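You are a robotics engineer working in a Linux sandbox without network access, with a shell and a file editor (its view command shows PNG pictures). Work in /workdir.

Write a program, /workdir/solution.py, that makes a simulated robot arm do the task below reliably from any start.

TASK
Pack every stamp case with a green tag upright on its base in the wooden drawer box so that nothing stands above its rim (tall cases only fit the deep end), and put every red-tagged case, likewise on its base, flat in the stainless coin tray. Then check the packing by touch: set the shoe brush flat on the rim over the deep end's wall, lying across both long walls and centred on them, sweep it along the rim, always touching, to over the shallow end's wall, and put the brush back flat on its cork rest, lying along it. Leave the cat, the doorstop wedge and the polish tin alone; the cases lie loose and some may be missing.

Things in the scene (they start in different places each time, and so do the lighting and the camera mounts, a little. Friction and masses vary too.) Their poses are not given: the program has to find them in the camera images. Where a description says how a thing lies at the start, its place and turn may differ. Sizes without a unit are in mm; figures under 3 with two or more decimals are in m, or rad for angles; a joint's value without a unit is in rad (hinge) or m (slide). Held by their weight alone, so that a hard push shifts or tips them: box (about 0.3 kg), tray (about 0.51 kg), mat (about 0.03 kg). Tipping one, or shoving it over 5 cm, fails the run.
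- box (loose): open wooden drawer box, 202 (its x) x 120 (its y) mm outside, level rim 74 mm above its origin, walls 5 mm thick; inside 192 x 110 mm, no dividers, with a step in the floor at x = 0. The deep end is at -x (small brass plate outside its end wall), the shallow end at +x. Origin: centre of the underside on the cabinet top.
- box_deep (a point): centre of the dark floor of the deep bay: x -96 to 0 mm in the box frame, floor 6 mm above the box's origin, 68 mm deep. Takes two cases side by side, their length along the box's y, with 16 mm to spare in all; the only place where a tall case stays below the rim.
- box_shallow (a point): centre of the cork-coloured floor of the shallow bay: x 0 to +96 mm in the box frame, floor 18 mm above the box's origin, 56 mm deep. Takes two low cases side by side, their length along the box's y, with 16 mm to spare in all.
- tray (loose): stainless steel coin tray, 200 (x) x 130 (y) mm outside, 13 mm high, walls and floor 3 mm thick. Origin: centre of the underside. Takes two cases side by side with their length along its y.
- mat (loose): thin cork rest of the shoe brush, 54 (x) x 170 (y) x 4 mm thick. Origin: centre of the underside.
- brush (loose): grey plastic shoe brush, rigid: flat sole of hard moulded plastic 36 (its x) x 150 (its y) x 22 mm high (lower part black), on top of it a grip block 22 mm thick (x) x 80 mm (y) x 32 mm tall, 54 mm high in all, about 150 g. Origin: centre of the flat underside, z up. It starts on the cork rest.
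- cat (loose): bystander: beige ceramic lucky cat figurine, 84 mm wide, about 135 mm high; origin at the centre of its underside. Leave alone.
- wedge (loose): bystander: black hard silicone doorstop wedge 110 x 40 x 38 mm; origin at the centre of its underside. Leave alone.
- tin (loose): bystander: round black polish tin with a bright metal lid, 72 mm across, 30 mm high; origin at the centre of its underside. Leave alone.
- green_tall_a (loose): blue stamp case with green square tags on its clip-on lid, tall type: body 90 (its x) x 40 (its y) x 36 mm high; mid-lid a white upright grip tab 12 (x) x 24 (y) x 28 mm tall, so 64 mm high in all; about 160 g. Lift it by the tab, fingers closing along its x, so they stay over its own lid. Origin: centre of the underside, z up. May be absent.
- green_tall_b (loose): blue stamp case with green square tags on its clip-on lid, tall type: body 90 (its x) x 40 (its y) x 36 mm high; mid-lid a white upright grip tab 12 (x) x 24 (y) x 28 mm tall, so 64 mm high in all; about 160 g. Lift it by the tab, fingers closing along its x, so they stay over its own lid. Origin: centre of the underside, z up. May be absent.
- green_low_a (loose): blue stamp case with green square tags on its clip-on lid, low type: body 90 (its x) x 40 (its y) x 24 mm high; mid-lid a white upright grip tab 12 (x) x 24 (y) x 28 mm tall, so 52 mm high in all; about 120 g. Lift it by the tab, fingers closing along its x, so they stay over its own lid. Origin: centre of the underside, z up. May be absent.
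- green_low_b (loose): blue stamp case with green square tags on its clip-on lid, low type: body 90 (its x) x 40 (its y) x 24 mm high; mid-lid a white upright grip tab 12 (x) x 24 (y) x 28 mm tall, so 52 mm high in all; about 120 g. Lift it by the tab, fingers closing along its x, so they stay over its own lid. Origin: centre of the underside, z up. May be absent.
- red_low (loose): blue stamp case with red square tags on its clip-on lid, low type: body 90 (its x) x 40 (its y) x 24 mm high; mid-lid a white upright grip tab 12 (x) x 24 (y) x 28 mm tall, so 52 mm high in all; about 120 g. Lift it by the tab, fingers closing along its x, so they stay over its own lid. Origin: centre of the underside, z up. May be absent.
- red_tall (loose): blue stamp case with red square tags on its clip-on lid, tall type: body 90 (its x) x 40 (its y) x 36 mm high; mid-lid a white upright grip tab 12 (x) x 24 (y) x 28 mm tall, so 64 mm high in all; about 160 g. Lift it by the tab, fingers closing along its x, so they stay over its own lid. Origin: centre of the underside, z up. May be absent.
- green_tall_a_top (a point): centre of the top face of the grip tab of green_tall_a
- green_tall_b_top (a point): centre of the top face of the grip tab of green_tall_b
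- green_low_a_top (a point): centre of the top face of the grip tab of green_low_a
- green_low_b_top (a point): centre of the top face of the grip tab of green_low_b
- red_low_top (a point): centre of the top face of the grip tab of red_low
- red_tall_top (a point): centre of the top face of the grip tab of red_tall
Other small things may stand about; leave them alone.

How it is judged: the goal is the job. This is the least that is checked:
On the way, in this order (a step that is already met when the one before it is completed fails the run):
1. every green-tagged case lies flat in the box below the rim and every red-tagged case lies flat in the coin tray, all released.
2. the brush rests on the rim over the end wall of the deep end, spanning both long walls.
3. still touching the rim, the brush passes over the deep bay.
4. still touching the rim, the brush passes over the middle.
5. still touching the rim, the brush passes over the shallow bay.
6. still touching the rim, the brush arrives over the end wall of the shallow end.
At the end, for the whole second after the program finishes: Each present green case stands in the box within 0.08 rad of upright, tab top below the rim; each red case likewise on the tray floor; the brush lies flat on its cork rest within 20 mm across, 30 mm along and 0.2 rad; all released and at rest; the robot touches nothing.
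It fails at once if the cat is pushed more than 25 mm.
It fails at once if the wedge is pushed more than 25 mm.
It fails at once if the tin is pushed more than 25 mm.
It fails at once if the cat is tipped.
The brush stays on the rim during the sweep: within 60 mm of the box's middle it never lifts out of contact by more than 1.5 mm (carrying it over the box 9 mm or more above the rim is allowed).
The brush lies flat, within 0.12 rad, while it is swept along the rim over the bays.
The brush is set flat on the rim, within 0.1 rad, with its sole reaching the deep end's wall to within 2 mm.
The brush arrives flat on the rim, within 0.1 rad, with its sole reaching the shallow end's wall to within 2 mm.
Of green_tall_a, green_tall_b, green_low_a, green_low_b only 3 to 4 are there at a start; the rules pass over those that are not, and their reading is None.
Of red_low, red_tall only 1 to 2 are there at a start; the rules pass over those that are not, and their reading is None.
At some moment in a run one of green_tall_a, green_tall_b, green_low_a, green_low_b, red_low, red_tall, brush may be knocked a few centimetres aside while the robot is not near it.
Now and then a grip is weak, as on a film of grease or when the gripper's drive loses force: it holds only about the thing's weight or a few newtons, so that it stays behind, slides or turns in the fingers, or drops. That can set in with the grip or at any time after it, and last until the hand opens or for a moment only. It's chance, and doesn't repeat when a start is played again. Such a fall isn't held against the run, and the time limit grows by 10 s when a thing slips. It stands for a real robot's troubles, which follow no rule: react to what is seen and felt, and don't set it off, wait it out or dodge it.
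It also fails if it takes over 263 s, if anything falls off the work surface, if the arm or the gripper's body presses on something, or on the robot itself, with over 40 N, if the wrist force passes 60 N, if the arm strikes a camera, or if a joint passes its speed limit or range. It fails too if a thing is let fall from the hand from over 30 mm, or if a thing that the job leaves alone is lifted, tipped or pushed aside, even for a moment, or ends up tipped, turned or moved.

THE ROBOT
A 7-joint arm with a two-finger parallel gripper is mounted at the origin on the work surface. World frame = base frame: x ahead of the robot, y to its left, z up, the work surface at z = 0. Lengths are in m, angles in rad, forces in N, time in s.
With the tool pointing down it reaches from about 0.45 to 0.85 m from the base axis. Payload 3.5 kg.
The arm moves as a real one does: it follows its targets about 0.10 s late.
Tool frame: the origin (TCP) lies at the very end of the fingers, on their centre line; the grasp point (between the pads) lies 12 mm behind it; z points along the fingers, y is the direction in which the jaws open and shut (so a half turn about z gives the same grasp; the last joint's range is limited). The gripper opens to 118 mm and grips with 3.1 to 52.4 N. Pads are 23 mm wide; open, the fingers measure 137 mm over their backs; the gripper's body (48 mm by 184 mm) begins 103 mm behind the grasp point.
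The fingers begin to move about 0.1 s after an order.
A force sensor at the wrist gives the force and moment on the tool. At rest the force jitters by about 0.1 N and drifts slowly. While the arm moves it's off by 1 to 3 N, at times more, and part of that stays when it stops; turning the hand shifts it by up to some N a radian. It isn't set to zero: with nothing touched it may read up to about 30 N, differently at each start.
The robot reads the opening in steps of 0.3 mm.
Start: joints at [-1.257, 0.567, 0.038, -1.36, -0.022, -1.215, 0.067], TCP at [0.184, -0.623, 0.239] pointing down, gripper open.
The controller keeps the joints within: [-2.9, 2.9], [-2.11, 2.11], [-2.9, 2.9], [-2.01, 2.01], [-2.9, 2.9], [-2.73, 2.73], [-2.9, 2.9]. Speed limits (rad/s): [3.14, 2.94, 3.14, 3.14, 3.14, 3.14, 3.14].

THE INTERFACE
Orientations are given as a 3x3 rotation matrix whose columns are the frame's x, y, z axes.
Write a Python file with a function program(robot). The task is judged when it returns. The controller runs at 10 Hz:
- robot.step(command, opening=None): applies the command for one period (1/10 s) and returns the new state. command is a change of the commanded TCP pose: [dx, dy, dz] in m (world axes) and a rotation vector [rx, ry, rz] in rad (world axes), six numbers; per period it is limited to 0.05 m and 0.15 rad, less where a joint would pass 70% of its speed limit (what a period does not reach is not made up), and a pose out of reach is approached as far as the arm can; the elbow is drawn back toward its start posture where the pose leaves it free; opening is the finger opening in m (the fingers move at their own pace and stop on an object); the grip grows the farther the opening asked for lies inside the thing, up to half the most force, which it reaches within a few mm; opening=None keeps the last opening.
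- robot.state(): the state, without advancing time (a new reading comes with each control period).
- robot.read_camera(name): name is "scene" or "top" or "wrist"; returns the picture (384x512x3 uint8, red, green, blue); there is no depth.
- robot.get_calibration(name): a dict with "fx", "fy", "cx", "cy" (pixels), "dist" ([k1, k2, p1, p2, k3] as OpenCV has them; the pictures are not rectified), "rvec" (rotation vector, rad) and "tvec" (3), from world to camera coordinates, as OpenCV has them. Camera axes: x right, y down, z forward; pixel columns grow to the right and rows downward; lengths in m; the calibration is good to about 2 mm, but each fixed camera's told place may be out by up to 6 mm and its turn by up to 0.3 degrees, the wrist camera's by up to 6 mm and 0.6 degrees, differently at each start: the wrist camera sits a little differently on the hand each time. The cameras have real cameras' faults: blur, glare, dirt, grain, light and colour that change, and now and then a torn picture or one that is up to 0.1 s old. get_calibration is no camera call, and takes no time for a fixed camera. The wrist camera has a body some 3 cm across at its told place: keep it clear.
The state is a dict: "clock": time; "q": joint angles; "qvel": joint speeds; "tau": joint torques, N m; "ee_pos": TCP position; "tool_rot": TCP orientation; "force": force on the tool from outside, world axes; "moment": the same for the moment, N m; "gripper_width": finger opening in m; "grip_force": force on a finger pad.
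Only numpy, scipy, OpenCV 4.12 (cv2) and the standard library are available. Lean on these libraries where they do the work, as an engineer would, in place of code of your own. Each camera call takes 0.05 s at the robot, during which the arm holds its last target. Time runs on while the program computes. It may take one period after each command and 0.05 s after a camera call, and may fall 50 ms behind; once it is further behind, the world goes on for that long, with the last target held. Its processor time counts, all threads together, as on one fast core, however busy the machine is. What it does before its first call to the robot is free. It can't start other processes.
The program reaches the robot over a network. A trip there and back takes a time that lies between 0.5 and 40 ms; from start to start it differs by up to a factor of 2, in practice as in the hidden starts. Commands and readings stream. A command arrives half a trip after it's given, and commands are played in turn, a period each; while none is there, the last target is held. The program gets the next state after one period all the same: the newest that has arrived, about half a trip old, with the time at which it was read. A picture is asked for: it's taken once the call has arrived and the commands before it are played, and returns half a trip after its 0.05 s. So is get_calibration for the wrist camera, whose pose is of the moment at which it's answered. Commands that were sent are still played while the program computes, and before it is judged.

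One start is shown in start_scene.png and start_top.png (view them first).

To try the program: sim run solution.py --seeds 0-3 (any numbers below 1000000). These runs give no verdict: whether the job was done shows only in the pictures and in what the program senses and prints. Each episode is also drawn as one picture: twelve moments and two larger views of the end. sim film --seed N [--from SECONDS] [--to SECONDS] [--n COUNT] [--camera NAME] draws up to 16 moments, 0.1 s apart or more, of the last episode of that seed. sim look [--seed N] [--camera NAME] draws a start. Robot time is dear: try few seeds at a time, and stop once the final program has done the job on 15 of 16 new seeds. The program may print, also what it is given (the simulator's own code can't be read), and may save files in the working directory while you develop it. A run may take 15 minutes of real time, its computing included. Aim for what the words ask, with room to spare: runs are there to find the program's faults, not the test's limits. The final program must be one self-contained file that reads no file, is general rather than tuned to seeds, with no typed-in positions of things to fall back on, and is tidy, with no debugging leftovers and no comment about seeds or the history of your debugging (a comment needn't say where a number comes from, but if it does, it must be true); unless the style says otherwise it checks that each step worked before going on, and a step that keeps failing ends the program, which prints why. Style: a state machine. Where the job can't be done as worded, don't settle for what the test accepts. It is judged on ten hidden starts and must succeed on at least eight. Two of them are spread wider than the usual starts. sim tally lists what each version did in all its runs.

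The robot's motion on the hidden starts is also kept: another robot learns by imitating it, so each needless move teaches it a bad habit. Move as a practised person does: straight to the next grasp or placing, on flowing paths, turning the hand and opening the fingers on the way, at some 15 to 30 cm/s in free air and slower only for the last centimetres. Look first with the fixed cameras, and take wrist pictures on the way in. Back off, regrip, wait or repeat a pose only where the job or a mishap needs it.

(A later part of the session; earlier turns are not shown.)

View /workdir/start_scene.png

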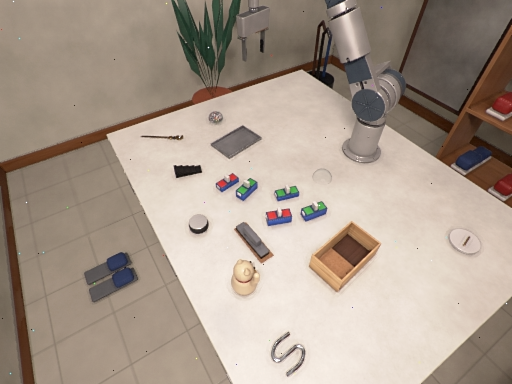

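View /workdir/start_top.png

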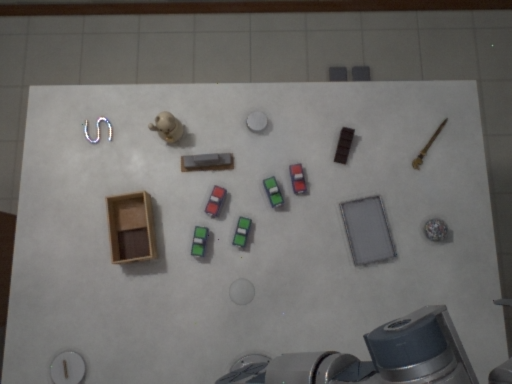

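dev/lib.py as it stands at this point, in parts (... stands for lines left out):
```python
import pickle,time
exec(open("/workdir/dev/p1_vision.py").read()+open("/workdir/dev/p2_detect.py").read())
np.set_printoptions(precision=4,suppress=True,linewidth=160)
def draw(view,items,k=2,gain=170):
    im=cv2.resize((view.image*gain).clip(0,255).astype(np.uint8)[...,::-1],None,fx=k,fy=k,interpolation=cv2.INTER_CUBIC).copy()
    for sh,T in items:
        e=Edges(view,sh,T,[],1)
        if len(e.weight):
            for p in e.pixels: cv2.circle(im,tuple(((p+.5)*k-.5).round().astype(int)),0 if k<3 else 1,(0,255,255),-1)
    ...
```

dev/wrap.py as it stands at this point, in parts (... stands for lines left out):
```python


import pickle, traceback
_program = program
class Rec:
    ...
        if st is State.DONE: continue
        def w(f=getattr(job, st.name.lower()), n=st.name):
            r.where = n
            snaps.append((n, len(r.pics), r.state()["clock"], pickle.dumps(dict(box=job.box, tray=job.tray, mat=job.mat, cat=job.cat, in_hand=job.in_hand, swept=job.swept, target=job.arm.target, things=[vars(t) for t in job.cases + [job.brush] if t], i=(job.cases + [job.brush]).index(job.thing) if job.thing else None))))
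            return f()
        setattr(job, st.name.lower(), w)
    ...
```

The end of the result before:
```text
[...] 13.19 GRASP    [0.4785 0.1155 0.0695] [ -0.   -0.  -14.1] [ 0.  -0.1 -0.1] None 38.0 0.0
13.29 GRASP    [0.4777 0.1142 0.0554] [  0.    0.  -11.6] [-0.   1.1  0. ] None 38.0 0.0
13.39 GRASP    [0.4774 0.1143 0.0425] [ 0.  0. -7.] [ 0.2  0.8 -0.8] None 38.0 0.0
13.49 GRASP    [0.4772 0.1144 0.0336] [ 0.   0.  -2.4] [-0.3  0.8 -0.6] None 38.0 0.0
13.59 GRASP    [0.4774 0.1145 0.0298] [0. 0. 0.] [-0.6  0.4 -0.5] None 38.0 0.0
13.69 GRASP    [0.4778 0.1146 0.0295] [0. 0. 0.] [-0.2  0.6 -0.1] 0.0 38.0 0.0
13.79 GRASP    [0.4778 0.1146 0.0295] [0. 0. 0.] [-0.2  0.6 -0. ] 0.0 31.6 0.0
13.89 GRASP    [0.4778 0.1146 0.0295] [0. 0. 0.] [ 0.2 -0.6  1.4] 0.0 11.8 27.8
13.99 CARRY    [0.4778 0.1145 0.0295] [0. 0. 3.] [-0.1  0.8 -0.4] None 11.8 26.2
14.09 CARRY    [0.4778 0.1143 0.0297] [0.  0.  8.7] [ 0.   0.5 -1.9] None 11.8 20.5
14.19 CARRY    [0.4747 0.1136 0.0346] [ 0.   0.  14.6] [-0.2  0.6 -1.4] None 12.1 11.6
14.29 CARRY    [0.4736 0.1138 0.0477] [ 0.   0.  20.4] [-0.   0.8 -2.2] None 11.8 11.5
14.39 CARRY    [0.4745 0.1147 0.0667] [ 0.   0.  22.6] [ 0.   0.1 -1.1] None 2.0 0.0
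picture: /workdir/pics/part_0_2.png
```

```bash
cd /workdir/dev; python3 - <<'E'
s=open("p1_vision.py").read()
s=s.replace("lid + 28), BRIGHTER, 0.3)","lid + 28), ANY, 0.3)")
s=s.replace('''    def hides(''','''    @property
    def corners(self):
        return np.array([corner for block in self.blocks for corner in itertools.product(*block.T)])

    def lowest(self, T):
        return apply(T, self.corners)[:, 2].min()

    def hides(''')
s=s.replace('''in sight

''','''in sight

    @property
    def evidence(self):
        """For comparing poses that show different numbers of edges."""
        return (self.score - 0.25) * self.seen

''')
s=s.replace('''    def sample(self''','''    def ray(self, pixel):
        c = self.calibration
        matrix = np.array([[c["fx"], 0, c["cx"]], [0, c["fy"], c["cy"]], [0, 0, 1]])
        x, y = cv2.undistortPoints(np.array([[pixel]], float), matrix, np.array(c["dist"])).ravel()
        return self.camera[:3, :3] @ (x, y, 1)

    def sample(self''')
open("p1_vision.py","w").write(s)

s=open("p2_detect.py").read()
s+='''

ANY_WAY = (0.004, 0.004, 0.004, 0.06, 0.06, 0.06)       # spread for refining all six freedoms
# How a fallen thing may lie: turns about its own x and y.
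UPRIGHT = [(0, 0, 0)]
FALLEN = [(1.65, 0, 0), (0.55, 0, 0), (0, 0.45, 0), (0, 0.9, 0), (0, 1.57, 0), (2.4, 0, 0)]


def refine(views, shape, T, others):
    """Fit all six freedoms, searching the tilt and the slide in turn."""
    for search in ((0, 0, 0.008, 0.2, 0.2, 0), (0.005, 0.005, 0, 0, 0, 0.08), (0,) * 6):
        result = fit(views, shape, T, search, ANY_WAY, others)
        T = result.pose
    return result


def locate(view, shape, pixels, attitudes, supports, others):
    """The likeliest poses of a thing that shows near the pixels and rests at one of the heights."""
    middle, eye, fits = shape.blocks[0].mean(0), view.camera[:3, 3], []
    for pixel, attitude, support in itertools.product(pixels, attitudes, supports):
        ray = view.ray(pixel)
        for yaw in np.arange(0, 2 * np.pi if any(attitude) else np.pi, np.pi / 8):
            lying = pose(rotation=turn((0, 0, yaw)) @ turn(attitude)) @ pose(-middle)
            centre = pose(eye + ray * (support - shape.lowest(lying) - eye[2]) / ray[2])
            result = fit([view], shape.moved(lying), centre, sliding(0.026, 0.2), others=others, rounds=1)
            fits.append(Fit(result.pose @ lying, result.score, result.seen))
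    fits.sort(key=lambda f: -f.evidence)
    return sorted((refine([view], shape, f.pose, others) for f in fits[:8]), key=lambda f: -f.evidence)
'''
open("p2_detect.py","w").write(s)

# fit() gets a frame argument instead of moved shapes
s=open("p2_detect.py").read()
s=s.replace('''            result = fit([view], shape.moved(lying), centre, sliding(0.026, 0.2), others=others, rounds=1)
            fits.append(Fit(result.pose @ lying, result.score, result.seen))
''','''            fits.append(fit([view], shape, centre @ lying, sliding(0.026, 0.2), others=others, pivot=inverse(lying)))
''')
open("p2_detect.py","w").write(s)
s=open("p1_vision.py").read()
s=s.replace("def fit(views, shape, T, search, spread=None, others=()):","def fit(views, shape, T, search, spread=None, others=(), pivot=np.eye(4)):")
s=s.replace('''    search and spread hold six numbers: shifts along and turns about the shape's
    own axes. A grid of +-search is tried first; the best pose is then refined,
    held loosely to it by the standard deviations in spread (zero means fixed).''','''    search and spread hold six numbers: shifts along and turns about the axes of the
    pivot, a frame on the shape. A grid of +-search is tried first; the best pose is then
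    refined, held loosely to it by the standard deviations in spread (zero means fixed).''')
s=s.replace("Edges(view, shape, T, others, reach) for","Edges(view, shape, T, others, reach, pivot) for").replace("return T @ pose(delta[:3], turn(delta[3:]))","return T @ pivot @ pose(delta[:3], turn(delta[3:])) @ inverse(pivot)")
s=s.replace("def __init__(self, view, shape, T, others, reach):","def __init__(self, view, shape, T, others, reach, pivot):")
s=s.replace("rows[:, 6:9], np.eye(3)[:, None]","rows[:, 6:9], pivot[:3, :3].T[:, None]").replace("np.cross(rows[:, :3], shift)","np.cross(apply(inverse(pivot), rows[:, :3]), shift)").replace("shift and turn in the shape's own frame","shift and turn of the pivot")
open("p1_vision.py","w").write(s)
s=open("lib.py").read().replace("Edges(view,sh,T,[],1)","Edges(view,sh,T,[],1,np.eye(4))")
s=s.replace('''+open("/workdir/dev/p2_detect.py").read())''','''+"".join(open(f"/workdir/dev/{n}.py").read() for n in("p2_detect","p3_arm","p4_job")))''')
open("lib.py","w").write(s)

s=open("p3_arm.py").read()
s=s.replace('''def descent(start, goal, align):
    """Path along the goal's tool axis that has lined up with it after the distance align."""''','''def descent(start, goal, direction, align):
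    """Path to the goal that runs straight in the direction after its first stretch, align long."""''').replace("np.r_[goal[:3, 2], 0, 0, 0]","np.r_[direction, 0, 0, 0]")
s=s.replace('''    cap = np.where(np.linalg.norm(points[:, :2], axis=1) < INNER_REACH - 0.02, np.minimum(cap, 0.17 ** 2), cap)
''','''    folded = np.linalg.norm(points[:, :2], axis=1) < INNER_REACH - 0.3 * points[:, 2]
    cap[folded] = cap[folded].clip(0, 0.16 ** 2)
''')
s=s.replace('''def descent(''','''def line(start, goal):
    return np.array([coordinates(start), coordinates(goal)])


def descent(''').replace("np.array([coordinates(self.target), coordinates(goal)])","line(self.target, goal)")
s=s.replace('''        fingers, pivot = hand_shape(self.width), pose(self.mount[:3, 3])
        fingers.points[:, :3] -= pivot[:3, 3]
        fingers.blocks = fingers.blocks[:0]
        spread = (0.004,) * 3 + (0.006,) * 3
        result = fit([view], fingers, pivot, (0.009,) * 3 + (0,) * 3, spread)
        result = fit([view], fingers, result.pose, (0,) * 6, spread)
        if result.score < 0.3:
            return False
        self.mount = pivot @ inverse(result.pose) @ self.mount
''','''        fingers, pivot = hand_shape(self.width), pose(self.mount[:3, 3])
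        fingers.blocks = fingers.blocks[:0]
        spread = (0.004,) * 3 + (0.006,) * 3
        result = fit([view], fingers, np.eye(4), (0.009,) * 3 + (0,) * 3, spread, pivot=pivot)
        result = fit([view], fingers, result.pose, (0,) * 6, spread, pivot=pivot)
        print("DBG cal", round(result.score, 2), (inverse(result.pose) @ self.mount - self.mount)[:3, 3].round(4), rotvec(result.pose[:3, :3]).round(3)) #DEV
        if result.score < 0.3:
            return False
        self.mount = inverse(result.pose) @ self.mount
''')
open("p3_arm.py","w").write(s)
E
cat > p4_job.py <<'E'


# --------------------------------------------------------------------------
# The job
# --------------------------------------------------------------------------

RIM, DEEP_FLOOR, SHALLOW_FLOOR, TRAY_FLOOR, MAT_TOP = 0.074, 0.006, 0.018, 0.003, 0.004
BAYS = {"tall": (-0.096, 0.0, DEEP_FLOOR), "low": (-0.003, 0.096, SHALLOW_FLOOR)}
TRAY_BAY = (-0.075, 0.075, TRAY_FLOOR)
MOST, LEAST = {"green": 4, "red": 2}, {"green": 3, "red": 1}
SWEEP_END = 0.094               # brush centre from the box's middle when it covers an end wall
CLEAR = RIM + 0.011             # what passes above this height misses all but the cat
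HOVER = 0.095                   # height of the load's base, or about that of the fingertips, for a look
CAT_HEIGHT, CAT_RADIUS = 0.135, 0.07
JAWS = np.array([[0.0, 1, 0], [1, 0, 0], [0, 0, -1]])   # tool in a thing's frame, closing along its x
UP = np.array([0.0, 0, 1])
TRIES = 5


class State(enum.Enum):
    SURVEY = enum.auto()
    CHOOSE = enum.auto()
    APPROACH = enum.auto()
    GRASP = enum.auto()
    CARRY = enum.auto()
    SET_DOWN = enum.auto()
    RELEASE = enum.auto()
    SWEEP = enum.auto()
    SEARCH = enum.auto()
    FINISH = enum.auto()
    DONE = enum.auto()


class GiveUp(Exception):
    pass


@dataclass(eq=False)
class Thing:
    """A case, or the brush if it has no colour."""
    pose: np.ndarray
    colour: str = None
    size: str = None
    placed: bool = False
    lost: bool = False
    confirmed: bool = False         # the wrist camera has seen it
    views: tuple = ()               # the pictures it was found in, if it lies anyhow
    grasp: np.ndarray = None        # the tool's pose in its frame
    thickness: float = None         # between the fingers

    def __str__(self):
        return f"{self.size} {self.colour} case" if self.colour else "brush"

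    @property
    def shape(self):
        return CASES[self.colour, self.size] if self.colour else BRUSH

    @property
    def toppled(self):
        return tilt_of(self.pose) > 1.0

    def plan_grasp(self):
        """Take the tab or grip block from its top, or from its upper side if the thing has toppled."""
        root, sizes = (LID[self.size] * MM, (0.012, 0.024)) if self.colour else (0.024, (0.022, 0.08))
        if not self.toppled:
            self.grasp, self.thickness = pose((0, 0, root + 0.005), JAWS), sizes[0]
            return
        across = np.abs(self.pose[2, :2]).argmin()
        jaws, outwards = self.pose[:3, across], self.pose[:3, 2] * (1, 1, 0)
        # Leaning towards the handle leaves less to lean later, but the wrist cannot lean to the base.
        lean = 0.45 if outwards @ self.pose[:3, 3] > -0.15 else 0.1
        fingers = -UP - lean * outwards
        fingers -= jaws * (fingers @ jaws)
        fingers /= np.linalg.norm(fingers)
        tips = apply(self.pose, (0, 0, root + 0.018)) + 0.007 * fingers
        tips[2] = max(tips[2], 0.011)
        tool = pose(tips, np.c_[np.cross(jaws, fingers), jaws, fingers])
        tool = min(tool, tool @ HALF_TURN, key=lambda T: abs(wrist_turn(T)))
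        self.grasp, self.thickness = inverse(self.pose) @ tool, sizes[across]


class Job:
    """Each state is the method of the same name, which returns the next state."""

    def __init__(self, robot):
        self.arm = Arm(robot)
        self.failures = Counter()
        self.box = self.tray = self.mat = self.cat = self.brush = None
        self.cases = []
        self.spots = []             # where the cases stood at the start
        self.thing = None           # what is being fetched or carried
        self.held = False
        self.doubt = 0.0            # how much lower than believed it may hang in the fingers
        self.goal = None            # where it is to stand
        self.swept = False

    def run(self):
        state = State.SURVEY
        while state is not State.DONE:
            state = getattr(self, state.name.lower())()

    def retry(self, reason, state):
        """Go on with state after a step has failed, unless it keeps failing."""
        message = f"{self.thing}: {reason}" if self.thing else reason
        self.failures[self.thing, reason] += 1
        if self.failures[self.thing, reason] >= TRIES:
            raise GiveUp(f"{message} ({TRIES} times)")
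        print(f"{self.arm.robot.state()['clock']:.1f} s, {message}")
        return state

    # ---- states ------------------------------------------------------------

    def survey(self):
        """Find everything with the fixed cameras."""
        views = self.arm.fixed_views(frames=3)
        box = find_box(views)
        tray, mat, cat = (find(views, box.pose) for find in (find_tray, find_mat, find_cat))
        found = {colour: find_cases(views, colour, box.pose)[:most] for colour, most in MOST.items()}
        print("DBG survey", [round(f.score, 2) for f in (box, tray, mat, cat)], [(s, round(f.score, 2)) for c in found for f, s in found[c]]) #DEV
        if min(box.score, tray.score) < 0.25 or mat.score < 0.15 or not found["green"]:
            return self.retry("the fixed cameras do not show everything", State.SURVEY)
        if not any(self.arm.calibrate() for _ in range(3)):
            print("The fingers do not show clearly; using the wrist camera as told.")
        self.box, self.tray, self.mat = box.pose, tray.pose, mat.pose
        self.cat = cat.pose if cat.score > 0.2 else None
        self.brush = Thing(raised(self.mat, MAT_TOP), confirmed=True)
        self.cases = [Thing(result.pose, colour, size) for colour in found for result, size in found[colour]]
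        self.spots = [case.pose[:3, 3] for case in self.cases]
        return State.CHOOSE

    def choose(self):
        """The nearest case that is not yet in its place, and then the brush."""
        waiting = [case for case in self.cases if not case.placed]
        if waiting:
            self.thing = min(waiting, key=lambda case: gap(case.pose, self.arm.target))
        elif not (self.swept and self.brush.placed):
            self.thing = self.brush
        else:
            return State.FINISH
        return State.SEARCH if self.thing.lost else State.APPROACH

    def approach(self):
        """Move over the thing and measure it with the wrist camera."""
        arm, thing = self.arm, self.thing
        thing.plan_grasp()
        if not thing.toppled:
            thing.pose = self.best_way_round(thing)
        if not self.travel(self.hover(thing), thing.thickness + 0.026):
            return self.retry("the way to it is blocked", State.APPROACH)
        if not any(self.measure(thing, arm.look()[0]) for _ in range(2)):
            return self.retry("it is not where it was", State.SEARCH)
        if thing is self.brush and not self.swept and not self.cases_in_place():
            return self.retry("a case is out of place", State.CHOOSE)
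        thing.plan_grasp()
        correction = inverse(arm.target) @ self.hover(thing)
        if np.linalg.norm(correction[:3, 3]) > 0.06 or np.linalg.norm(rotvec(correction[:3, :3])) > 0.8:
            return self.retry("it has moved", State.APPROACH)
        return State.GRASP

    def grasp(self):
        """Lower the fingers round the tab or grip block and close them."""
        arm, thing = self.arm, self.thing
        tool = thing.pose @ thing.grasp
        align = max(0.008, (tool[:3, 3] - arm.target[:3, 3]) @ tool[:3, 2] - 0.034)
        if not (arm.follow(descent(arm.target, tool, tool[:3, 2], align), 0.1 if thing.views else 0.17, limit=8)
                and arm.settle(0.0035)):
            self.back_out()
            return self.retry("the fingers cannot get round it", State.SEARCH)
        for _ in range(6):
            arm.step(opening=0.0)
            if arm.grip > 15 or arm.width < thing.thickness + 0.0005:
                break
        print("DBG grasp", (inverse(tool) @ arm.tool)[:3, 3].round(4), round(arm.width, 4), round(arm.grip, 1)) #DEV
        if abs(arm.width - thing.thickness) > 0.004:
            self.let_go()
            self.back_out()
            return self.retry("the grasp missed", State.SEARCH)
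        thing.grasp = inverse(thing.pose) @ raised(tool, arm.tool[2, 3] - tool[2, 3])
        self.held, self.doubt = True, 0.005 if thing.views else 0.0
        thing.placed, thing.views = False, ()
        if thing.colour == "green":
            self.swept = False
        return State.CARRY

    def carry(self):
        """Take the thing over its place, and measure that and how it sits in the hand."""
        arm, thing = self.arm, self.thing
        askew = self.askew()
        self.goal = self.resting_place() if askew else self.facing(thing, arm.target @ inverse(thing.grasp))
        if not self.travel(raised(self.goal, HOVER - thing.shape.lowest(self.goal)) @ thing.grasp):
            return self.retry("the way is blocked", State.CARRY) if self.holding() else self.dropped()
        if askew:
            return State.SET_DOWN
        for _ in range(2):
            view, tool = arm.look()
            if self.measure_in_hand(view, tool) or not self.holding():
                break
        if not self.holding():
            return self.dropped()
        if self.askew():
            return self.retry("it has turned in the fingers", State.CARRY)
        thing.pose = tool @ inverse(thing.grasp)
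        self.measure_destination(view)
        self.goal = self.facing(thing, thing.pose)
        return State.SET_DOWN

    def set_down(self):
        """Lower the thing until it is felt to stand."""
        arm, thing, creep = self.arm, self.thing, 0.0007
        standing, free = self.goal @ thing.grasp, arm.force
        path = descent(arm.target, raised(standing, 0.0007 + self.doubt), -UP, 0.014)
        if arm.follow(path, 0.13, creep / PERIOD, limit=8, stop=lambda: not self.holding()):
            while (arm.force[2] - free[2] < 2.0 and self.holding()
                   and arm.target[2, 3] > standing[2, 3] - 0.006 - self.doubt):
                arm.step(raised(arm.target, -creep))
        if not self.holding():
            return self.dropped()
        print("DBG down", (inverse(standing) @ arm.tool)[:3, 3].round(4), (arm.force - free).round(1)) #DEV
        if arm.tool[2, 3] > standing[2, 3] + 0.009 + self.doubt:
            self.back_out()
            return self.retry("it met something on the way down", State.CARRY)
        return State.SWEEP if self.sweeping() and not self.askew() else State.RELEASE

    def release(self):
        """Open the fingers and see that the thing stands where it should."""
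        arm, thing = self.arm, self.thing
        thing.pose = arm.tool @ inverse(thing.grasp)
        self.let_go()
        if self.askew():
            self.back_out()
            thing.pose = flat(*thing.pose[:2, 3], 0, yaw_of(thing.pose))
            return self.retry("it has been stood up for a better grasp", State.APPROACH)
        for _ in range(2):
            result = fit([arm.look()[0]], thing.shape, thing.pose, sliding(0.005, 0.05),
                         (0.003, 0.003, 0.001, 0.015, 0.015, 0.03), self.surroundings(thing))
            print("DBG release", round(result.score, 2), (inverse(self.goal) @ result.pose)[:3, 3].round(4), rotvec((inverse(self.goal) @ result.pose)[:3, :3]).round(3)) #DEV
            if result.score > 0.22 and self.in_place(thing, result.pose):
                thing.pose, thing.placed = result.pose, True
                return State.CHOOSE
        self.back_out()
        return self.retry("it does not stand as it should", State.SEARCH)

    def sweep(self):
        """Slide the brush along the rim.

        The arm is far too stiff to press lightly, so the grip is eased until it only
        guides the brush, which then rides on the rim under its own weight.
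        """
        arm, brush = self.arm, self.brush
        opening = brush.thickness - 0.00003

        def light_grip():
            nonlocal opening
            opening += np.clip((arm.grip - 0.8) * 8e-6, -2e-5, 2e-4)
            return opening

        arm.step(raised(arm.target, 0.0005), opening)
        arm.step()
        for _ in range(10):
            if arm.grip < 3:
                break
            arm.step(opening=light_grip())
        x, y, _ = apply(inverse(self.box), (arm.target @ inverse(brush.grasp))[:3, 3])
        end = pose(self.box[:3, :3] @ (SWEEP_END - x, -y, -0.001)) @ arm.target
        if not arm.follow(line(arm.target, end), 0.11, limit=8, opening=light_grip):
            # Something stands above the rim: put the brush back and look at the cases.
            for case in self.cases:
                if case.colour == "green":
                    case.placed, case.lost = False, True
        arm.step()
        arm.step(opening=0.0)
        view, tool = arm.look()
        brush.pose = tool @ inverse(brush.grasp)
        brush.pose = flat(*brush.pose[:2, 3], RIM, yaw_of(brush.pose))
        brush.grasp = inverse(brush.pose) @ tool
        self.measure_destination(view)
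        short = SWEEP_END - apply(inverse(self.box), brush.pose[:3, 3])[0]
        print("DBG swept", round(short, 4), round(arm.grip, 1)) #DEV
        if not self.holding():
            return self.dropped()
        if not self.sweeping():
            return self.retry("something stands above the rim", State.CARRY)
        if short > 0.008:
            return self.retry("the box has moved along with the sweep", State.SWEEP)
        self.swept = True
        return State.CARRY

    def search(self):
        """Find a thing that has been dropped or knocked, however it lies now."""
        arm, thing = self.arm, self.thing
        misses = self.failures[thing, "it cannot be found"]
        x, y = thing.pose[:2, 3] * max(1, (INNER_REACH - 0.03) / np.linalg.norm(thing.pose[:2, 3]))
        yaw = np.arctan2(y, x) + (np.clip(wrist_turn(arm.target), -1.9, 1.9) if misses < 2 else 0)
        above = tool_at((x, y, (0.115, 0.17, 0.17, 0.25, 0.25)[misses], yaw, 0, 0))
        if misses or gap(above, arm.target) > 0.05 or arm.target[2, 3] < HOVER or arm.width < 0.01:
            self.travel(above, 0.045)
        if not self.find(thing):
            if not thing.confirmed and misses:
                self.cases.remove(thing)
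                return State.CHOOSE
            if misses:
                self.find_from_afar(thing)
            return self.retry("it cannot be found", State.SEARCH)
        if tilt_of(thing.pose) > 2.1:
            raise GiveUp(f"the {thing} lies upside down")
        thing.lost, thing.confirmed = False, True
        thing.placed = self.in_place(thing, thing.pose) and not self.sweeping()
        return State.CHOOSE if thing.placed else State.APPROACH

    def finish(self):
        """Lift the hand clear and take a last look."""
        self.back_out()
        self.thing = None
        if not self.cases_in_place():
            return self.retry("a case is out of place", State.CHOOSE)
        for colour, least in LEAST.items():
            if sum(case.colour == colour for case in self.cases) < least:
                raise GiveUp(f"fewer {colour} cases were found than there must be")
        return State.DONE

    # ---- places ------------------------------------------------------------

    def sweeping(self):
        return self.thing is self.brush and not self.swept and all(case.placed for case in self.cases)

    def askew(self):
        """Whether the thing sits too crookedly in the fingers to be put in its place."""
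        return -self.thing.grasp[2, 2] < np.cos(0.4)

    def destination(self, thing):
        """Where the thing is to stand; either way round will do."""
        if thing is self.brush:
            return self.box @ flat(-SWEEP_END, 0, RIM) if self.sweeping() else raised(self.mat, MAT_TOP)
        holder, (low, high, floor) = (self.box, BAYS[thing.size]) if thing.colour == "green" else (self.tray, TRAY_BAY)
        taken = [apply(inverse(holder), case.pose[:3, 3])[0] for case in self.cases
                 if case.placed and case is not thing and case.colour == thing.colour]
        taken = [x for x in taken if low < x < high]
        if taken:
            x = np.mean(max((low, min(taken) - 0.02), (max(taken) + 0.02, high), key=np.diff))
        else:
            margin = (high - low - 0.08) / 3 + 0.02
            x = high - margin if floor == SHALLOW_FLOOR else low + margin
        return holder @ flat(x, 0, floor, np.pi / 2)

    def in_place(self, thing, T):
        """Whether the thing, at the pose T, stands flat within a few millimetres of its destination."""
        offset = inverse(self.destination(thing)) @ T
        room = {"green": (0.011, 0.005), "red": (0.016, 0.015), None: (0.009, 0.012)}[thing.colour]
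        return bool(np.all(np.abs(offset[:3, 3]) < (*room, 0.005)) and tilt_of(offset) < 0.07
                    and abs(wrap(yaw_of(offset), np.pi)) < 0.1)

    def facing(self, thing, current):
        """The thing's destination, the way round that suits the wrist better."""
        def cost(T):
            turned = wrist_turn(T @ thing.grasp)
            return abs(turned - wrist_turn(current @ thing.grasp)) + 10 * max(0, abs(turned) - 2.1)

        goal = self.destination(thing)
        return min(goal, goal @ HALF_TURN, key=cost)

    def best_way_round(self, thing):
        """Of the thing's two equivalent poses, the one that takes least turning to fetch and deliver."""
        def cost(T):
            turns = [wrist_turn(tool) for tool in (self.arm.target, T @ thing.grasp, self.facing(thing, T) @ thing.grasp)]
            return np.abs(np.diff(turns)).sum() + 0.2 * abs(turns[1]) + 10 * max(0, abs(turns[1]) - 2.0)

        return min(thing.pose, thing.pose @ HALF_TURN, key=cost)

    def resting_place(self):
        """A roomy spot on which to stand up a thing held askew, with the hand leaning clear of the rest.

        To spare the hand some leaning, the thing is let go on its edge and settles on its base.
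        """
        thing = self.thing
        back = -thing.grasp[:3, 2]
        edge = np.cross(back, UP) / np.linalg.norm(back[:2])
        on_edge = pose(rotation=turn(edge * np.clip(np.arccos(back[2]) - 0.65, 0, 0.55)))
        on_edge = raised(on_edge, -thing.shape.lowest(on_edge))
        obstacles = [(self.box, 0.11), (self.tray, 0.1), (self.mat, 0.07), (self.cat, 0.13)]
        obstacles += [(other.pose, 0.045) for other in (*self.cases, self.brush) if other is not thing]
        options = []
        for spot, side in itertools.product(self.spots, np.linspace(-1.5, 1.5, 7)):
            lean = np.arctan2(spot[1], spot[0]) + side
            T = flat(*spot[:2], 0, lean - np.arctan2(back[1], back[0])) @ on_edge
            reach = spot[:2] + np.outer((0, 0.05, 0.1), (np.cos(lean), np.sin(lean)))
            room = min((np.linalg.norm(reach - at[:2, 3], axis=1) + (0, 0.01, 0.04)).min() - radius
                       for at, radius in obstacles if at is not None)
            wrist = np.linalg.norm(spot[:2] + 0.33 * np.array((np.cos(lean), np.sin(lean))))
            turned = wrist_turn(T @ thing.grasp)
            options.append((min(room, 0.09) - max(0, wrist - 0.76) - 0.3 * max(0, abs(turned) - 1.9)
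                            - 0.008 * abs(turned - wrist_turn(self.arm.target)), T))
        return max(options, key=lambda option: option[0])[1]

    def floor_under(self, point):
        """Height of what a thing standing level at this point would stand on."""
        for holder, half, height in ((self.box, (0.101, 0.06), None), (self.tray, (0.1, 0.065), TRAY_FLOOR),
                                     (self.mat, (0.027, 0.085), MAT_TOP)):
            local = apply(inverse(holder), point)
            if np.all(np.abs(local[:2]) < half):
                return height or (DEEP_FLOOR if local[0] < -0.02 else SHALLOW_FLOOR)
        return 0.0

    # ---- moves -------------------------------------------------------------

    @staticmethod
    def hover(thing):
        tool = thing.pose @ thing.grasp
        return backed_off(tool, max(0.05, (HOVER + 0.003 - tool[2, 3]) / max(0.5, -tool[2, 2])))

    def holding(self):
        return self.arm.width > self.thing.thickness - 0.004

    def hang(self, tool):
        """How far the load reaches below the fingertips."""
        return tool[2, 3] - self.thing.shape.lowest(tool @ inverse(self.thing.grasp)) if self.held else 0.0

    def travel(self, goal, opening=None):
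        """One flowing move to a pose above the clutter, high enough to miss the cat."""
        arm = self.arm
        hang = max(self.hang(arm.target), self.hang(goal))
        clear = CLEAR + hang
        top = max(goal[2, 3] + min(0.02, 0.2 * gap(goal, arm.target)), arm.target[2, 3], clear)
        path = arch(arm.target, goal, clear, top)
        while top < CAT_HEIGHT + hang + 0.06 and self.brushes_cat(path, hang):
            top, clear = top + 0.012, clear + 0.008
            path = arch(arm.target, goal, clear, top)
        arrived = arm.follow(path, stop=lambda: self.held and not self.holding(),
                             opening=lambda: opening if arm.tool[2, 3] > RIM else None)
        if arrived:
            arm.step(opening=opening)
            if gap(arm.tool, goal) > 0.008 or abs(arm.tool[2, 3] - goal[2, 3]) > 0.005:
                arm.settle(0.004)
        elif not self.held or self.holding():
            self.back_out()
        return arrived

    def brushes_cat(self, path, hang):
        """Whether the fingers or their load would come near the cat below its top."""
        low = path[:, 2] - hang < CAT_HEIGHT + 0.012
        if self.cat is None:
            return low[len(path) // 2:3 * len(path) // 4].any()
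        half = np.array((0.015, 0.035))
        if self.held:
            half = np.abs(apply(inverse(self.thing.grasp), self.thing.shape.corners)[:, :2]).max(0)
        to_cat = ((self.cat[0, 3] - path[:, 0]) + 1j * (self.cat[1, 3] - path[:, 1])) * np.exp(-1j * path[:, 3])
        distance = np.linalg.norm((np.abs(np.c_[to_cat.real, to_cat.imag]) - half).clip(0), axis=1)
        return (low & (distance < min(CAT_RADIUS + 0.015, distance[0] - 0.003, distance[-1] - 0.003))).any()

    def back_out(self):
        """Withdraw to above the clutter: straight up with a load, else the way the fingers came."""
        arm = self.arm
        distance = max(0.03, HOVER + self.hang(arm.target) - arm.target[2, 3])
        goal = raised(arm.target, distance) if self.held else backed_off(arm.target, distance)
        arm.follow(line(arm.target, goal), 0.2, limit=np.inf)

    def let_go(self):
        arm, opening = self.arm, self.thing.thickness + 0.02
        arm.step(raised(arm.target, 0.0007), opening)
        for _ in range(6):
            if arm.width > self.thing.thickness + 0.004:
                break
            arm.step()
        self.held = False

    def dropped(self):
        thing = self.thing
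        thing.pose = self.arm.tool @ inverse(thing.grasp)
        thing.lost, self.held = True, False
        return self.retry("it slipped from the fingers", State.SEARCH)

    # ---- measuring ---------------------------------------------------------

    def surroundings(self, thing):
        """Known things near the hand that may hide a part of this one (None: of the box, tray or rest)."""
        near = [(other.shape, other.pose) for other in (*self.cases, self.brush)
                if other is not thing and gap(other.pose, self.arm.target) < 0.16 and not other.lost]
        return near if thing is None else [(BOX, self.box), *near]

    def measure(self, thing, view):
        """Update the pose of the thing under the hand, even if it has been knocked aside."""
        others = self.surroundings(thing)
        if thing.views:
            result = refine([*thing.views, view], thing.shape, thing.pose, others)
            print("DBG measure6", round(result.score, 2), (inverse(thing.pose) @ result.pose)[:3, 3].round(4)) #DEV
            if result.score > 0.3:
                thing.pose = result.pose
            return result.score > 0.3
        return self.measure_brush(view, others) if thing is self.brush else self.measure_case(thing, view, others)

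    def measure_case(self, case, view, others):
        centre = case.pose[:2, 3]
        candidates = case_candidates(Plan(centre - 0.135, centre + 0.135, 0.003), [view], case.colour, 4, False)
        rivals = [other.pose for other in self.cases if other is not case and other.colour == case.colour]
        for T in sorted(candidates, key=lambda T: gap(T, case.pose)):
            if gap(T, case.pose) > 0.09 or any(share_a_tag(T, rival) for rival in rivals):
                continue
            T = flat(*T[:2, 3], self.floor_under(T[:3, 3]), yaw_of(case.pose) + wrap(yaw_of(T) - yaw_of(case.pose), np.pi))
            fits = {size: fit([view], CASES[case.colour, size], T, sliding(0.008, 0.14), others=others)
                    for size in ([case.size] if case.confirmed else LID)}
            size = max(fits, key=lambda s: fits[s].score)
            print("DBG measure", case, {s: round(f.score, 2) for s, f in fits.items()}, (inverse(case.pose) @ fits[size].pose)[:2, 3].round(4)) #DEV
            if fits[size].score > 0.36:
                case.pose, case.size, case.confirmed = fits[size].pose, size, True
                return True
        return False

    def measure_brush(self, view, others):
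        result = fit([view], BRUSH, self.brush.pose, sliding(0.018, 0.15), others=others)
        print("DBG brush", round(result.score, 2), (inverse(self.brush.pose) @ result.pose)[:2, 3].round(4)) #DEV
        if result.score < 0.3:
            return False
        self.brush.pose = result.pose
        mat = fit([view], MAT, self.mat, sliding(0.012, 0.1), others=[*others, (BRUSH, result.pose)])
        print("DBG mat", round(mat.score, 2), (inverse(self.mat) @ mat.pose)[:2, 3].round(4)) #DEV
        if mat.score > 0.3:
            self.mat = mat.pose
        return True

    def measure_in_hand(self, view, tool):
        """Between flat pads a thing can only slide, or turn about the jaws' axis."""
        thing = self.thing
        believed, pads = tool @ inverse(thing.grasp), backed_off(thing.grasp, 0.012)
        firm = fit([view], thing.shape, believed, (0.006, 0, 0, 0, 0, 0), (0.003, 0.0007, 0, 0, 0, 0), pivot=pads)
        loose = fit([view], thing.shape, believed, (0.012, 0, 0.014, 0, 0.55, 0), (0.003, 0.0007, 0.004, 0, 0.1, 0),
                    pivot=pads)
        change = inverse(believed @ pads) @ loose.pose @ pads
        slipped = loose.score > firm.score + 0.03 and (abs(change[2, 3]) > 0.004 or tilt_of(change) > 0.08)
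        result = loose if slipped else firm
        print("DBG hand", round(firm.score, 2), (inverse(believed) @ firm.pose)[:2, 3].round(4), round(loose.score, 2), change[:3, 3].round(4), round(tilt_of(change), 2), "SLIPPED" * int(slipped)) #DEV
        if slipped or result.score < 0.3:
            self.doubt = 0.005
        if result.score > 0.3:
            thing.grasp = inverse(result.pose) @ tool
        return result.score > 0.3

    def measure_destination(self, view):
        """Update the pose of the box, tray or cork rest that the thing in the hand is going to."""
        colour = self.thing.colour
        name, shape = (("tray", TRAY) if colour == "red" else
                       ("box", BOX) if colour or self.sweeping() else ("mat", MAT))
        known = getattr(self, name)
        result = fit([view], shape, known, sliding(0.014, 0.05), (0.005, 0.005, 0.002, 0, 0, 0.03),
                     self.surroundings(None))
        print("DBG", name, round(result.score, 2), (inverse(known) @ result.pose)[:3, 3].round(4), round(yaw_of(inverse(known) @ result.pose), 3)) #DEV
        if result.score > 0.25:
            setattr(self, name, flat(*result.pose[:2, 3], 0, yaw_of(result.pose)))

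    def sightings(self, thing, view):
        """Pixels near which a lost thing may show: a case's colours where no other case is."""
        expected = view.project(np.r_[thing.pose[:2, 3], 0.03])
        if thing is self.brush:
            return [expected + (u, v) for u, v in ((0, 0), (45, 0), (-45, 0), (0, 45), (0, -45))]
        mask = (np.maximum(tint(view.image, "blue"), tint(view.image, thing.colour)) > 0.6).astype(np.uint8)
        for other in self.cases:
            if other is not thing and not other.lost:
                result = fit([view], other.shape, other.pose, sliding(0.012, 0.12), others=[(BOX, self.box)])
                if result.score > 0.4:
                    body = view.project(apply(result.pose, other.shape.corners[:8] * 1.08))
                    cv2.fillConvexPoly(mask, cv2.convexHull(body.astype(np.int32)), 0)
        mask = cv2.morphologyEx(cv2.morphologyEx(mask, cv2.MORPH_OPEN, np.ones((4, 4))), cv2.MORPH_CLOSE, np.ones((15, 15)))
        _, _, stats, centres = cv2.connectedComponentsWithStats(mask)
        blobs = [centre for centre, area in zip(centres[1:], stats[1:, cv2.CC_STAT_AREA]) if area > 250]
        return sorted(blobs, key=lambda centre: np.linalg.norm(centre - expected))[:2]

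    def find(self, thing):
        """Find the thing in the wrist camera. Unless it plainly stands upright, that takes a second picture."""
        arm, others = self.arm, self.surroundings(thing)
        view, _ = arm.look()
        pixels = self.sightings(thing, view)
        floor = self.floor_under(thing.pose[:3, 3])

        def new(fits):
            return [f for f in fits if f.score > 0.3 and not any(
                other is not thing and not other.lost and np.linalg.norm((f.pose - other.pose)[:3, 3]) < 0.02
                for other in self.cases)]

        def stands(result):
            """Take the pose if it is level on a floor."""
            z = self.floor_under(result.pose[:3, 3])
            if tilt_of(result.pose) > 0.13 or abs(result.pose[2, 3] - z) > 0.008:
                return False
            thing.pose = fit([view], thing.shape, flat(*result.pose[:2, 3], z, yaw_of(result.pose)),
                             sliding(0.005, 0.03), others=others).pose
            thing.views = ()
            return True

        fits = new(locate(view, thing.shape, pixels, UPRIGHT, [floor], others))
        print("DBG find", np.round(pixels), [(round(f.score, 2), round(f.seen), f.pose[:3, 3].round(3), round(tilt_of(f.pose), 2)) for f in fits[:2]]) #DEV
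        if fits and fits[0].score > (0.5 if thing.colour else 0.4) and stands(fits[0]):
            return True
        fits += new(locate(view, thing.shape, pixels[:2], UPRIGHT, [0.04, RIM], others))
        fits += new(locate(view, thing.shape, pixels[:1], FALLEN, [floor, floor + 0.035], others))
        if not fits:
            return False
        best = max(fits, key=lambda f: f.evidence).pose
        aside = best[:2, 2] if tilt_of(best) > 0.3 else best[:2, 3]
        eye = best[:2, 3] + 0.08 * aside / np.linalg.norm(aside)
        tool = pose((*(eye - view.camera[:2, 3]), 0.02)) @ arm.target
        tool[:2, 3] *= np.clip(np.linalg.norm(tool[:2, 3]), INNER_REACH - 0.03, 0.8) / np.linalg.norm(tool[:2, 3])
        self.travel(tool)
        views = view, arm.look()[0]
        fits = new([refine(views, thing.shape, T, others) for f in fits for T in (f.pose,)])
        fits.sort(key=lambda f: -f.evidence)
        print("DBG find2", [(round(f.score, 2), round(f.seen), f.pose[:3, 3].round(3), f.pose[2, :3].round(2)) for f in fits[:3]]) #DEV
        if not fits:
            return False
        if not stands(fits[0]):
            thing.pose, thing.views = fits[0].pose, views
        return True

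    def strays(self, views, colour):
        """Upright cases that the fixed cameras show and that are not accounted for."""
        def known(T):
            return (np.all(np.abs(apply(inverse(self.box), T[:3, 3])[:2]) < (0.115, 0.075))
                    or any(share_a_tag(T, case.pose) for case in self.cases if not case.lost))

        return [(result, size) for result, size in find_cases(views, colour, self.box, known) if result.score > 0.38]

    def find_from_afar(self, thing):
        """Let the fixed cameras say where to look next."""
        views = self.arm.fixed_views()
        if thing is self.brush:
            return
        for result, _ in self.strays(views, thing.colour)[:1]:
            thing.pose = result.pose

    def cases_in_place(self):
        """Check with the fixed cameras that the tray's cases are still there and none was overlooked."""
        views = self.arm.fixed_views()
        for case in self.cases:
            if case.colour == "red" and case.placed:
                best = max((fit([view], case.shape, case.pose, sliding(0.012, 0.12)) for view in views), key=lambda f: f.score)
                print("DBG red", round(best.score, 2), round(gap(best.pose, case.pose), 4)) #DEV
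                if best.score < 0.36:
                    case.placed, case.lost = False, True
        for colour, most in MOST.items():
            room = most - sum(case.colour == colour for case in self.cases)
            if room and all(case.placed for case in self.cases):
                self.cases += [Thing(result.pose, colour, size) for result, size in self.strays(views, colour)[:room]]
        return all(case.placed for case in self.cases)


def program(robot):
    try:
        Job(robot).run()
        print("Done: cases packed, rim swept, brush back on its rest.")
    except GiveUp as reason:
        print(f"Stopped, {reason}.")
E
sed -i 's/in_hand=job.in_hand/held=job.held, spots=job.spots/' wrap.py
sed -i 's/^import pickle, traceback/import pickle, traceback\nnp.set_printoptions(suppress=True, legacy="1.25", linewidth=200)/' wrap.py
sh build.sh; cd ..; sim run dev/dbg.py --seeds 2-3
```

```text
seed 2: ran (109.92 s, 19.13 s of it while the program computed)
  peaks (forces smoothed over 0.04 s; joint_speed as a share of its limit): {'wrist_N': 25.49, 'joint_speed': 0.6}
  printed:
    DBG survey [0.56, 0.57, 0.5, 0.91] [('tall', 0.57), ('low', 0.56), ('tall', 0.55), ('low', 0.55), ('low', 0.54), ('tall', 0.53)]
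    DBG cal 0.69 [ 0.0046 -0.0014 -0.0008] [-0.004  0.001  0.005]
    DBG measure tall green case {'low': 0.54, 'tall': 0.6} [0.0044 0.0069]
    DBG grasp [ 0.0003  0.0001 -0.0007] 0.0118 28.4
    DBG hand 0.63 [ 0.0001 -0.0009] 0.64 [-0.0018 -0.0001  0.0018] 0.01 
    DBG box 0.56 [-0.0025 -0.0037  0.0001] 0.019
    DBG down [0.0003 0.0001 0.0002] [-3.   0.2 20.4]
    DBG release 0.5 [-0.0001 -0.0001 -0.0011] [ 0.001 -0.003  0.001]
    DBG measure low green case {'low': 0.63, 'tall': 0.43} [ 0.0052 -0.0056]
    DBG grasp [-0.0004  0.0002 -0.0004] 0.0118 27.8
    DBG hand 0.65 [0.0001 0.0001] 0.66 [-0.0006  0.      0.0014] 0.01 
    DBG box 0.45 [-0.0012 -0.0017 -0.0008] 0.003
    DBG down [0.0003 0.0002 0.0001] [-3.4 -0.6 15.7]
    DBG release 0.5 [ 0.0002  0.001  -0.0008] [ 0.    -0.004 -0.004]
    DBG measure tall green case {'low': 0.51, 'tall': 0.58} [0.0046 0.0049]
    DBG grasp [0.0003 0.001  0.0017] 0.0118 27.6
    DBG hand 0.62 [ 0.0001 -0.0004] 0.62 [-0.0011 -0.0001  0.0013] 0.0 
    DBG box 0.54 [ 0.0013  0.0003 -0.0009] -0.002
    DBG down [-0.0004  0.0007  0.0001] [-0.5  0.8 11.9]
    DBG release 0.46 [ 0.0009  0.0007 -0.0007] [ 0.027 -0.004 -0.001]
    DBG measure tall red case {'low': 0.55, 'tall': 0.69} [ 0.0024 -0.0081]
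    DBG grasp [-0.0002  0.0002 -0.0005] 0.0118 26.8
    DBG hand 0.68 [0.0001 0.0001] 0.69 [-0.0004  0.      0.0012] 0.0 
    DBG tray 0.44 [ 0.0001  0.0126 -0.0009] 0.023
    DBG down [-0.0005  0.0003  0.0003] [-2.2  5.8 30.2]
    DBG release 0.59 [ 0.0009 -0.0003 -0.0012] [ 0.    -0.007  0.004]
    DBG measure low red case {'low': 0.67, 'tall': 0.47} [ 0.0049 -0.0069]
    DBG grasp [-0.0001  0.0002 -0.0002] 0.0118 28.2
    DBG hand 0.68 [ 0.0002 -0.0005] 0.69 [-0.001   0.      0.0013] 0.0 
    DBG tray 0.45 [ 0.0038 -0.0018  0.0002] 0.002
    DBG down [0.0002 0.0005 0.    ] [-0.5  1.9 12.6]
    DBG release 0.56 [ 0.0006  0.0002 -0.001 ] [ 0.002 -0.006  0.004]
    DBG measure low green case {'low': 0.6, 'tall': 0.42} [0.0062 0.0031]
    DBG grasp [ 0.      0.0003 -0.    ] 0.0118 28.1
    DBG hand 0.65 [ 0.0001 -0.0003] 0.65 [-0.0008  0.      0.0013] 0.0 
    DBG box 0.46 [-0.0001  0.0001 -0.0004] 0.0
    DBG down [0.0003 0.0001 0.0002] [-0.3  1.5 16.2]
    DBG release 0.48 [ 0.0002  0.     -0.0011] [ 0.    -0.005  0.007]
    DBG brush 0.26 [0.0006 0.006 ]
    DBG brush 0.27 [0.001  0.0064]
    49.7 s, brush: it is not where it was
    DBG find [[241. 209.]
     [286. 209.]
     [196. 209.]
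     [241. 254.]
     [241. 164.]] [(0.3, 111, array([0.705, 0.082, 0.005]), 0.04), (0.3, 111, array([0.705, 0.082, 0.004]), 0.04)]
    DBG find2 [(0.3, 194, array([ 0.707,  0.083, -0.001]), array([0.05, 0.  , 1.  ])), (0.3, 194, array([ 0.707,  0.083, -0.001]), array([0.05, 0.  , 1.  ]))]
    DBG brush 0.27 [-0.0004  0.0004]
    DBG brush 0.26 [-0.0005 -0.0003]
    54.5 s, brush: it is not where it was
    DBG find [[240. 210.]
     [285. 210.]
     [195. 210.]
     [240. 255.]
     [240. 165.]] []
    56.1 s, brush: it cannot be found
    DBG find [[243. 188.]
     [288. 188.]
     [198. 188.]
     [243. 233.]
     [243. 143.]] []
    DBG find2 []
    60.9 s, brush: it cannot be found
    DBG find [[242. 186.]
     [287. 186.]
     [197. 186.]
     [242. 231.]
     [242. 141.]] [(0.37, 85, array([ 0.672,  0.112, -0.002]), 0.12), (0.37, 85, array([ 0.672,  0.112, -0.003]), 0.13)]
    DBG find2 [(0.3, 175, array([ 0.673,  0.112, -0.001]), array([-0.15,  0.  ,  0.99])), (0.3, 175, array([ 0.673,  0.112, -0.001]), array([ 0.15, -0.  ,  0.99]))]
    DBG measure6 0.29 [ 0.0007 -0.0004  0.001 ]
    DBG measure6 0.3 [ 0.0005 -0.0003  0.001 ]
    69.9 s, brush: it is not where it was
    DBG find [[243. 188.]
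     [288. 188.]
     [198. 188.]
     [243. 233.]
     [243. 143.]] [(0.37, 90, array([ 0.672,  0.115, -0.002]), 0.13)]
    DBG find2 [(0.33, 189, array([0.672, 0.115, 0.002]), array([ 0.12, -0.02,  0.99]))]
    DBG brush 0.24 [ 0.0018 -0.0002]
    DBG brush 0.25 [0.0015 0.001 ]
    78.4 s, brush: it is not where it was
    DBG find [[244. 188.]
     [289. 188.]
     [199. 188.]
     [244. 233.]
     [244. 143.]] [(0.37, 90, array([ 0.672,  0.115, -0.001]), 0.13), (0.34, 91, array([0.672, 0.114, 0.002]), 0.06)]
    DBG find2 [(0.34, 180, array([0.673, 0.115, 0.001]), array([-0.13,  0.02,  0.99])), (0.34, 180, array([0.673, 0.115, 0.001]), array([ 0.13, -0.02,  0.99])), (0.33, 189, array([0.673, 0.115, 0.001]), array([ 0.12, -0.02,  0.99]))]
    DBG measure6 0.33 [-0.0001 -0.0002  0.0009]
    DBG red 0.49 0.0139
    DBG red 0.52 0.0137
    DBG grasp [-0.0004 -0.0003 -0.0009] 0.0222 26.1
    DBG hand 0.33 [0.0009 0.0002] 0.32 [-0.0019  0.0006  0.0051] 0.05 
    DBG box 0.44 [ 0.0012  0.0005 -0.0005] -0.003
    DBG down [-0.0003 -0.0001 -0.0025] [-0.9  1.3  6.5]
    DBG box 0.45 [-0.     -0.0027 -0.0012] 0.0
    DBG swept -0.0 26.2
    94.7 s, brush: it slipped from the fingers
    DBG find [[241. 188.]
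     [286. 188.]
     [196. 188.]
     [241. 233.]
     [241. 143.]] [(0.36, 42, array([0.553, 0.231, 0.019]), 0.01), (0.33, 41, array([0.556, 0.24 , 0.02 ]), 0.02)]
    DBG find2 [(0.34, 169, array([0.628, 0.255, 0.069]), array([-0.03, -0.04,  1.  ])), (0.34, 169, array([0.628, 0.255, 0.069]), array([0.03, 0.04, 1.  ])), (0.37, 106, array([0.554, 0.23 , 0.021]), array([-0.04, -0.02,  1.  ]))]
    DBG measure6 0.29 [ 0.001  -0.0006  0.0059]
    DBG measure6 0.32 [ 0.0007 -0.0003  0.0039]
    DBG grasp [-0.0004  0.0001 -0.0008] 0.0222 26.8
    DBG hand 0.4 [ 0.0004 -0.0006] 0.42 [-0.0013  0.0004  0.0019] 0.02 
    DBG mat 0.54 [-0.0012 -0.0072 -0.0001] 0.012
    DBG down [-0.0002  0.0001  0.0009] [-0.   0.8  3.8]
    DBG release 0.29 [ 0.0004  0.0005 -0.0011] [ 0.001 -0.002  0.005]
    DBG red 0.47 0.0079
    DBG red 0.48 0.0135
    Done
    KEY 4178
seed 3: ran (77.35 s, 16.12 s of it while the program computed)
  peaks (forces smoothed over 0.04 s; joint_speed as a share of its limit): {'wrist_N': 30.81, 'joint_speed': 0.57}
  printed:
    DBG survey [0.51, 0.55, 0.45, 0.85] [('low', 0.56), ('low', 0.55), ('tall', 0.54), ('low', 0.54)]
    DBG cal 0.69 [-0.0007 -0.0015  0.0022] [ 0.005 -0.002  0.   ]
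    DBG measure low red case {'low': 0.64, 'tall': 0.49} [ 0.0013 -0.0013]
    DBG grasp [-0.0002  0.0008 -0.0004] 0.0118 26.2
    DBG hand 0.71 [ 0.0001 -0.0008] 0.73 [-0.0012 -0.      0.0015] 0.01 
    DBG tray 0.56 [0.0003 0.0028 0.0012] 0.014
    DBG down [-0.0007  0.001   0.0001] [-0.8  1.5 17.5]
    DBG release 0.66 [ 0.0013 -0.0013 -0.0013] [-0.005 -0.008  0.003]
    DBG measure low green case {'low': 0.67, 'tall': 0.44} [ 0.0013 -0.0018]
    DBG grasp [-0.0015 -0.0003 -0.0007] 0.0118 26.2
    DBG hand 0.68 [-0.      0.0022] 0.69 [ 0.0011 -0.0001  0.0014] 0.03 
    DBG box 0.43 [-0.0008  0.0004  0.    ] 0.013
    DBG down [ 0.0002  0.0004 -0.    ] [-0.9  1.3  6.1]
    DBG release 0.39 [ 0.0005 -0.     -0.001 ] [ 0.    -0.01   0.004]
    DBG measure tall green case {'low': 0.56, 'tall': 0.65} [-0.0001 -0.0024]
    DBG grasp [-0.0004 -0.0001  0.0001] 0.0118 26.2
    DBG hand 0.71 [0.     0.0004] 0.72 [-0.0004 -0.0001  0.0016] 0.01 
    DBG box 0.57 [-0.0012  0.0014 -0.    ] -0.001
    DBG down [0.0005 0.0005 0.0007] [-0.2  0.5  5.1]
    DBG release 0.61 [ 0.0005 -0.0001 -0.0012] [-0.002 -0.007  0.005]
    DBG measure low green case {'low': 0.7, 'tall': 0.46} [ 0.0001 -0.0012]
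    DBG grasp [ 0.0002  0.0006 -0.001 ] 0.0118 26.2
    DBG hand 0.7 [0.0001 0.0003] 0.7 [-0.0005 -0.      0.0014] 0.01 
    DBG box 0.48 [ 0.0006 -0.0018 -0.0001] 0.0
    DBG down [-0.0001  0.0003  0.    ] [-2.6  4.2 17. ]
    DBG release 0.63 [ 0.0006 -0.0004 -0.0012] [-0.    -0.007  0.004]
    DBG brush 0.07 [0.0115 0.0159]
    DBG brush 0.09 [0.0124 0.0146]
    36.6 s, brush: it is not where it was
    DBG find [[238. 205.]
     [283. 205.]
     [193. 205.]
     [238. 250.]
     [238. 160.]] []
    39.1 s, brush: it cannot be found
    DBG find [[241. 185.]
     [286. 185.]
     [196. 185.]
     [241. 230.]
     [241. 140.]] []
    42.5 s, brush: it cannot be found
    DBG find [[241. 185.]
     [286. 185.]
     [196. 185.]
     [241. 230.]
     [241. 140.]] [(0.33, 111, array([0.66 , 0.162, 0.011]), 0.21)]
    DBG find2 [(0.31, 201, array([0.66 , 0.164, 0.012]), array([-0.22, -0.05,  0.97]))]
    DBG measure6 0.28 [ 0.0001 -0.0023 -0.0072]
    DBG measure6 0.28 [ 0.0001 -0.0032 -0.008 ]
    50.3 s, brush: it is not where it was
    DBG find [[240. 185.]
     [285. 185.]
     [195. 185.]
     [240. 230.]
     [240. 140.]] [(0.32, 90, array([0.661, 0.166, 0.001]), 0.17), (0.31, 108, array([0.661, 0.164, 0.01 ]), 0.17)]
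    DBG find2 [(0.3, 176, array([0.654, 0.165, 0.02 ]), array([-0.98,  0.02,  0.21]))]
    DBG measure6 0.27 [ 0.0033  0.0008 -0.0009]
    DBG measure6 0.27 [ 0.0025  0.0009 -0.0007]
    58.4 s, brush: it is not where it was
    DBG find [[243. 184.]
     [288. 184.]
     [198. 184.]
     [243. 229.]
     [243. 139.]] [(0.32, 90, array([0.66 , 0.167, 0.   ]), 0.18)]
    DBG find2 [(0.32, 189, array([0.661, 0.167, 0.006]), array([-0.21,  0.01,  0.98]))]
    DBG measure6 0.3 [ 0.0007 -0.0006 -0.0027]
    DBG measure6 0.29 [ 0.0007 -0.0007 -0.0024]
    66.9 s, brush: it is not where it was
    DBG find [[242. 184.]
     [287. 184.]
     [197. 184.]
     [242. 229.]
     [242. 139.]] [(0.33, 90, array([0.66 , 0.164, 0.012]), 0.26), (0.33, 90, array([0.661, 0.166, 0.001]), 0.16)]
    DBG find2 [(0.3, 189, array([0.662, 0.166, 0.004]), array([-0.21,  0.02,  0.98])), (0.3, 175, array([0.654, 0.165, 0.02 ]), array([-0.98,  0.02,  0.21]))]
    DBG measure6 0.29 [ 0.0002 -0.0009 -0.0013]
    DBG measure6 0.29 [ 0.0014 -0.0009 -0.0021]
    GIVEUP brush: it is not where it was (5 times)
    KEY 3688
seed 2 drawn, picture: /workdir/pics/film_18_2.png
seed 3 drawn, picture: /workdir/pics/film_18_3.png
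2 run
```

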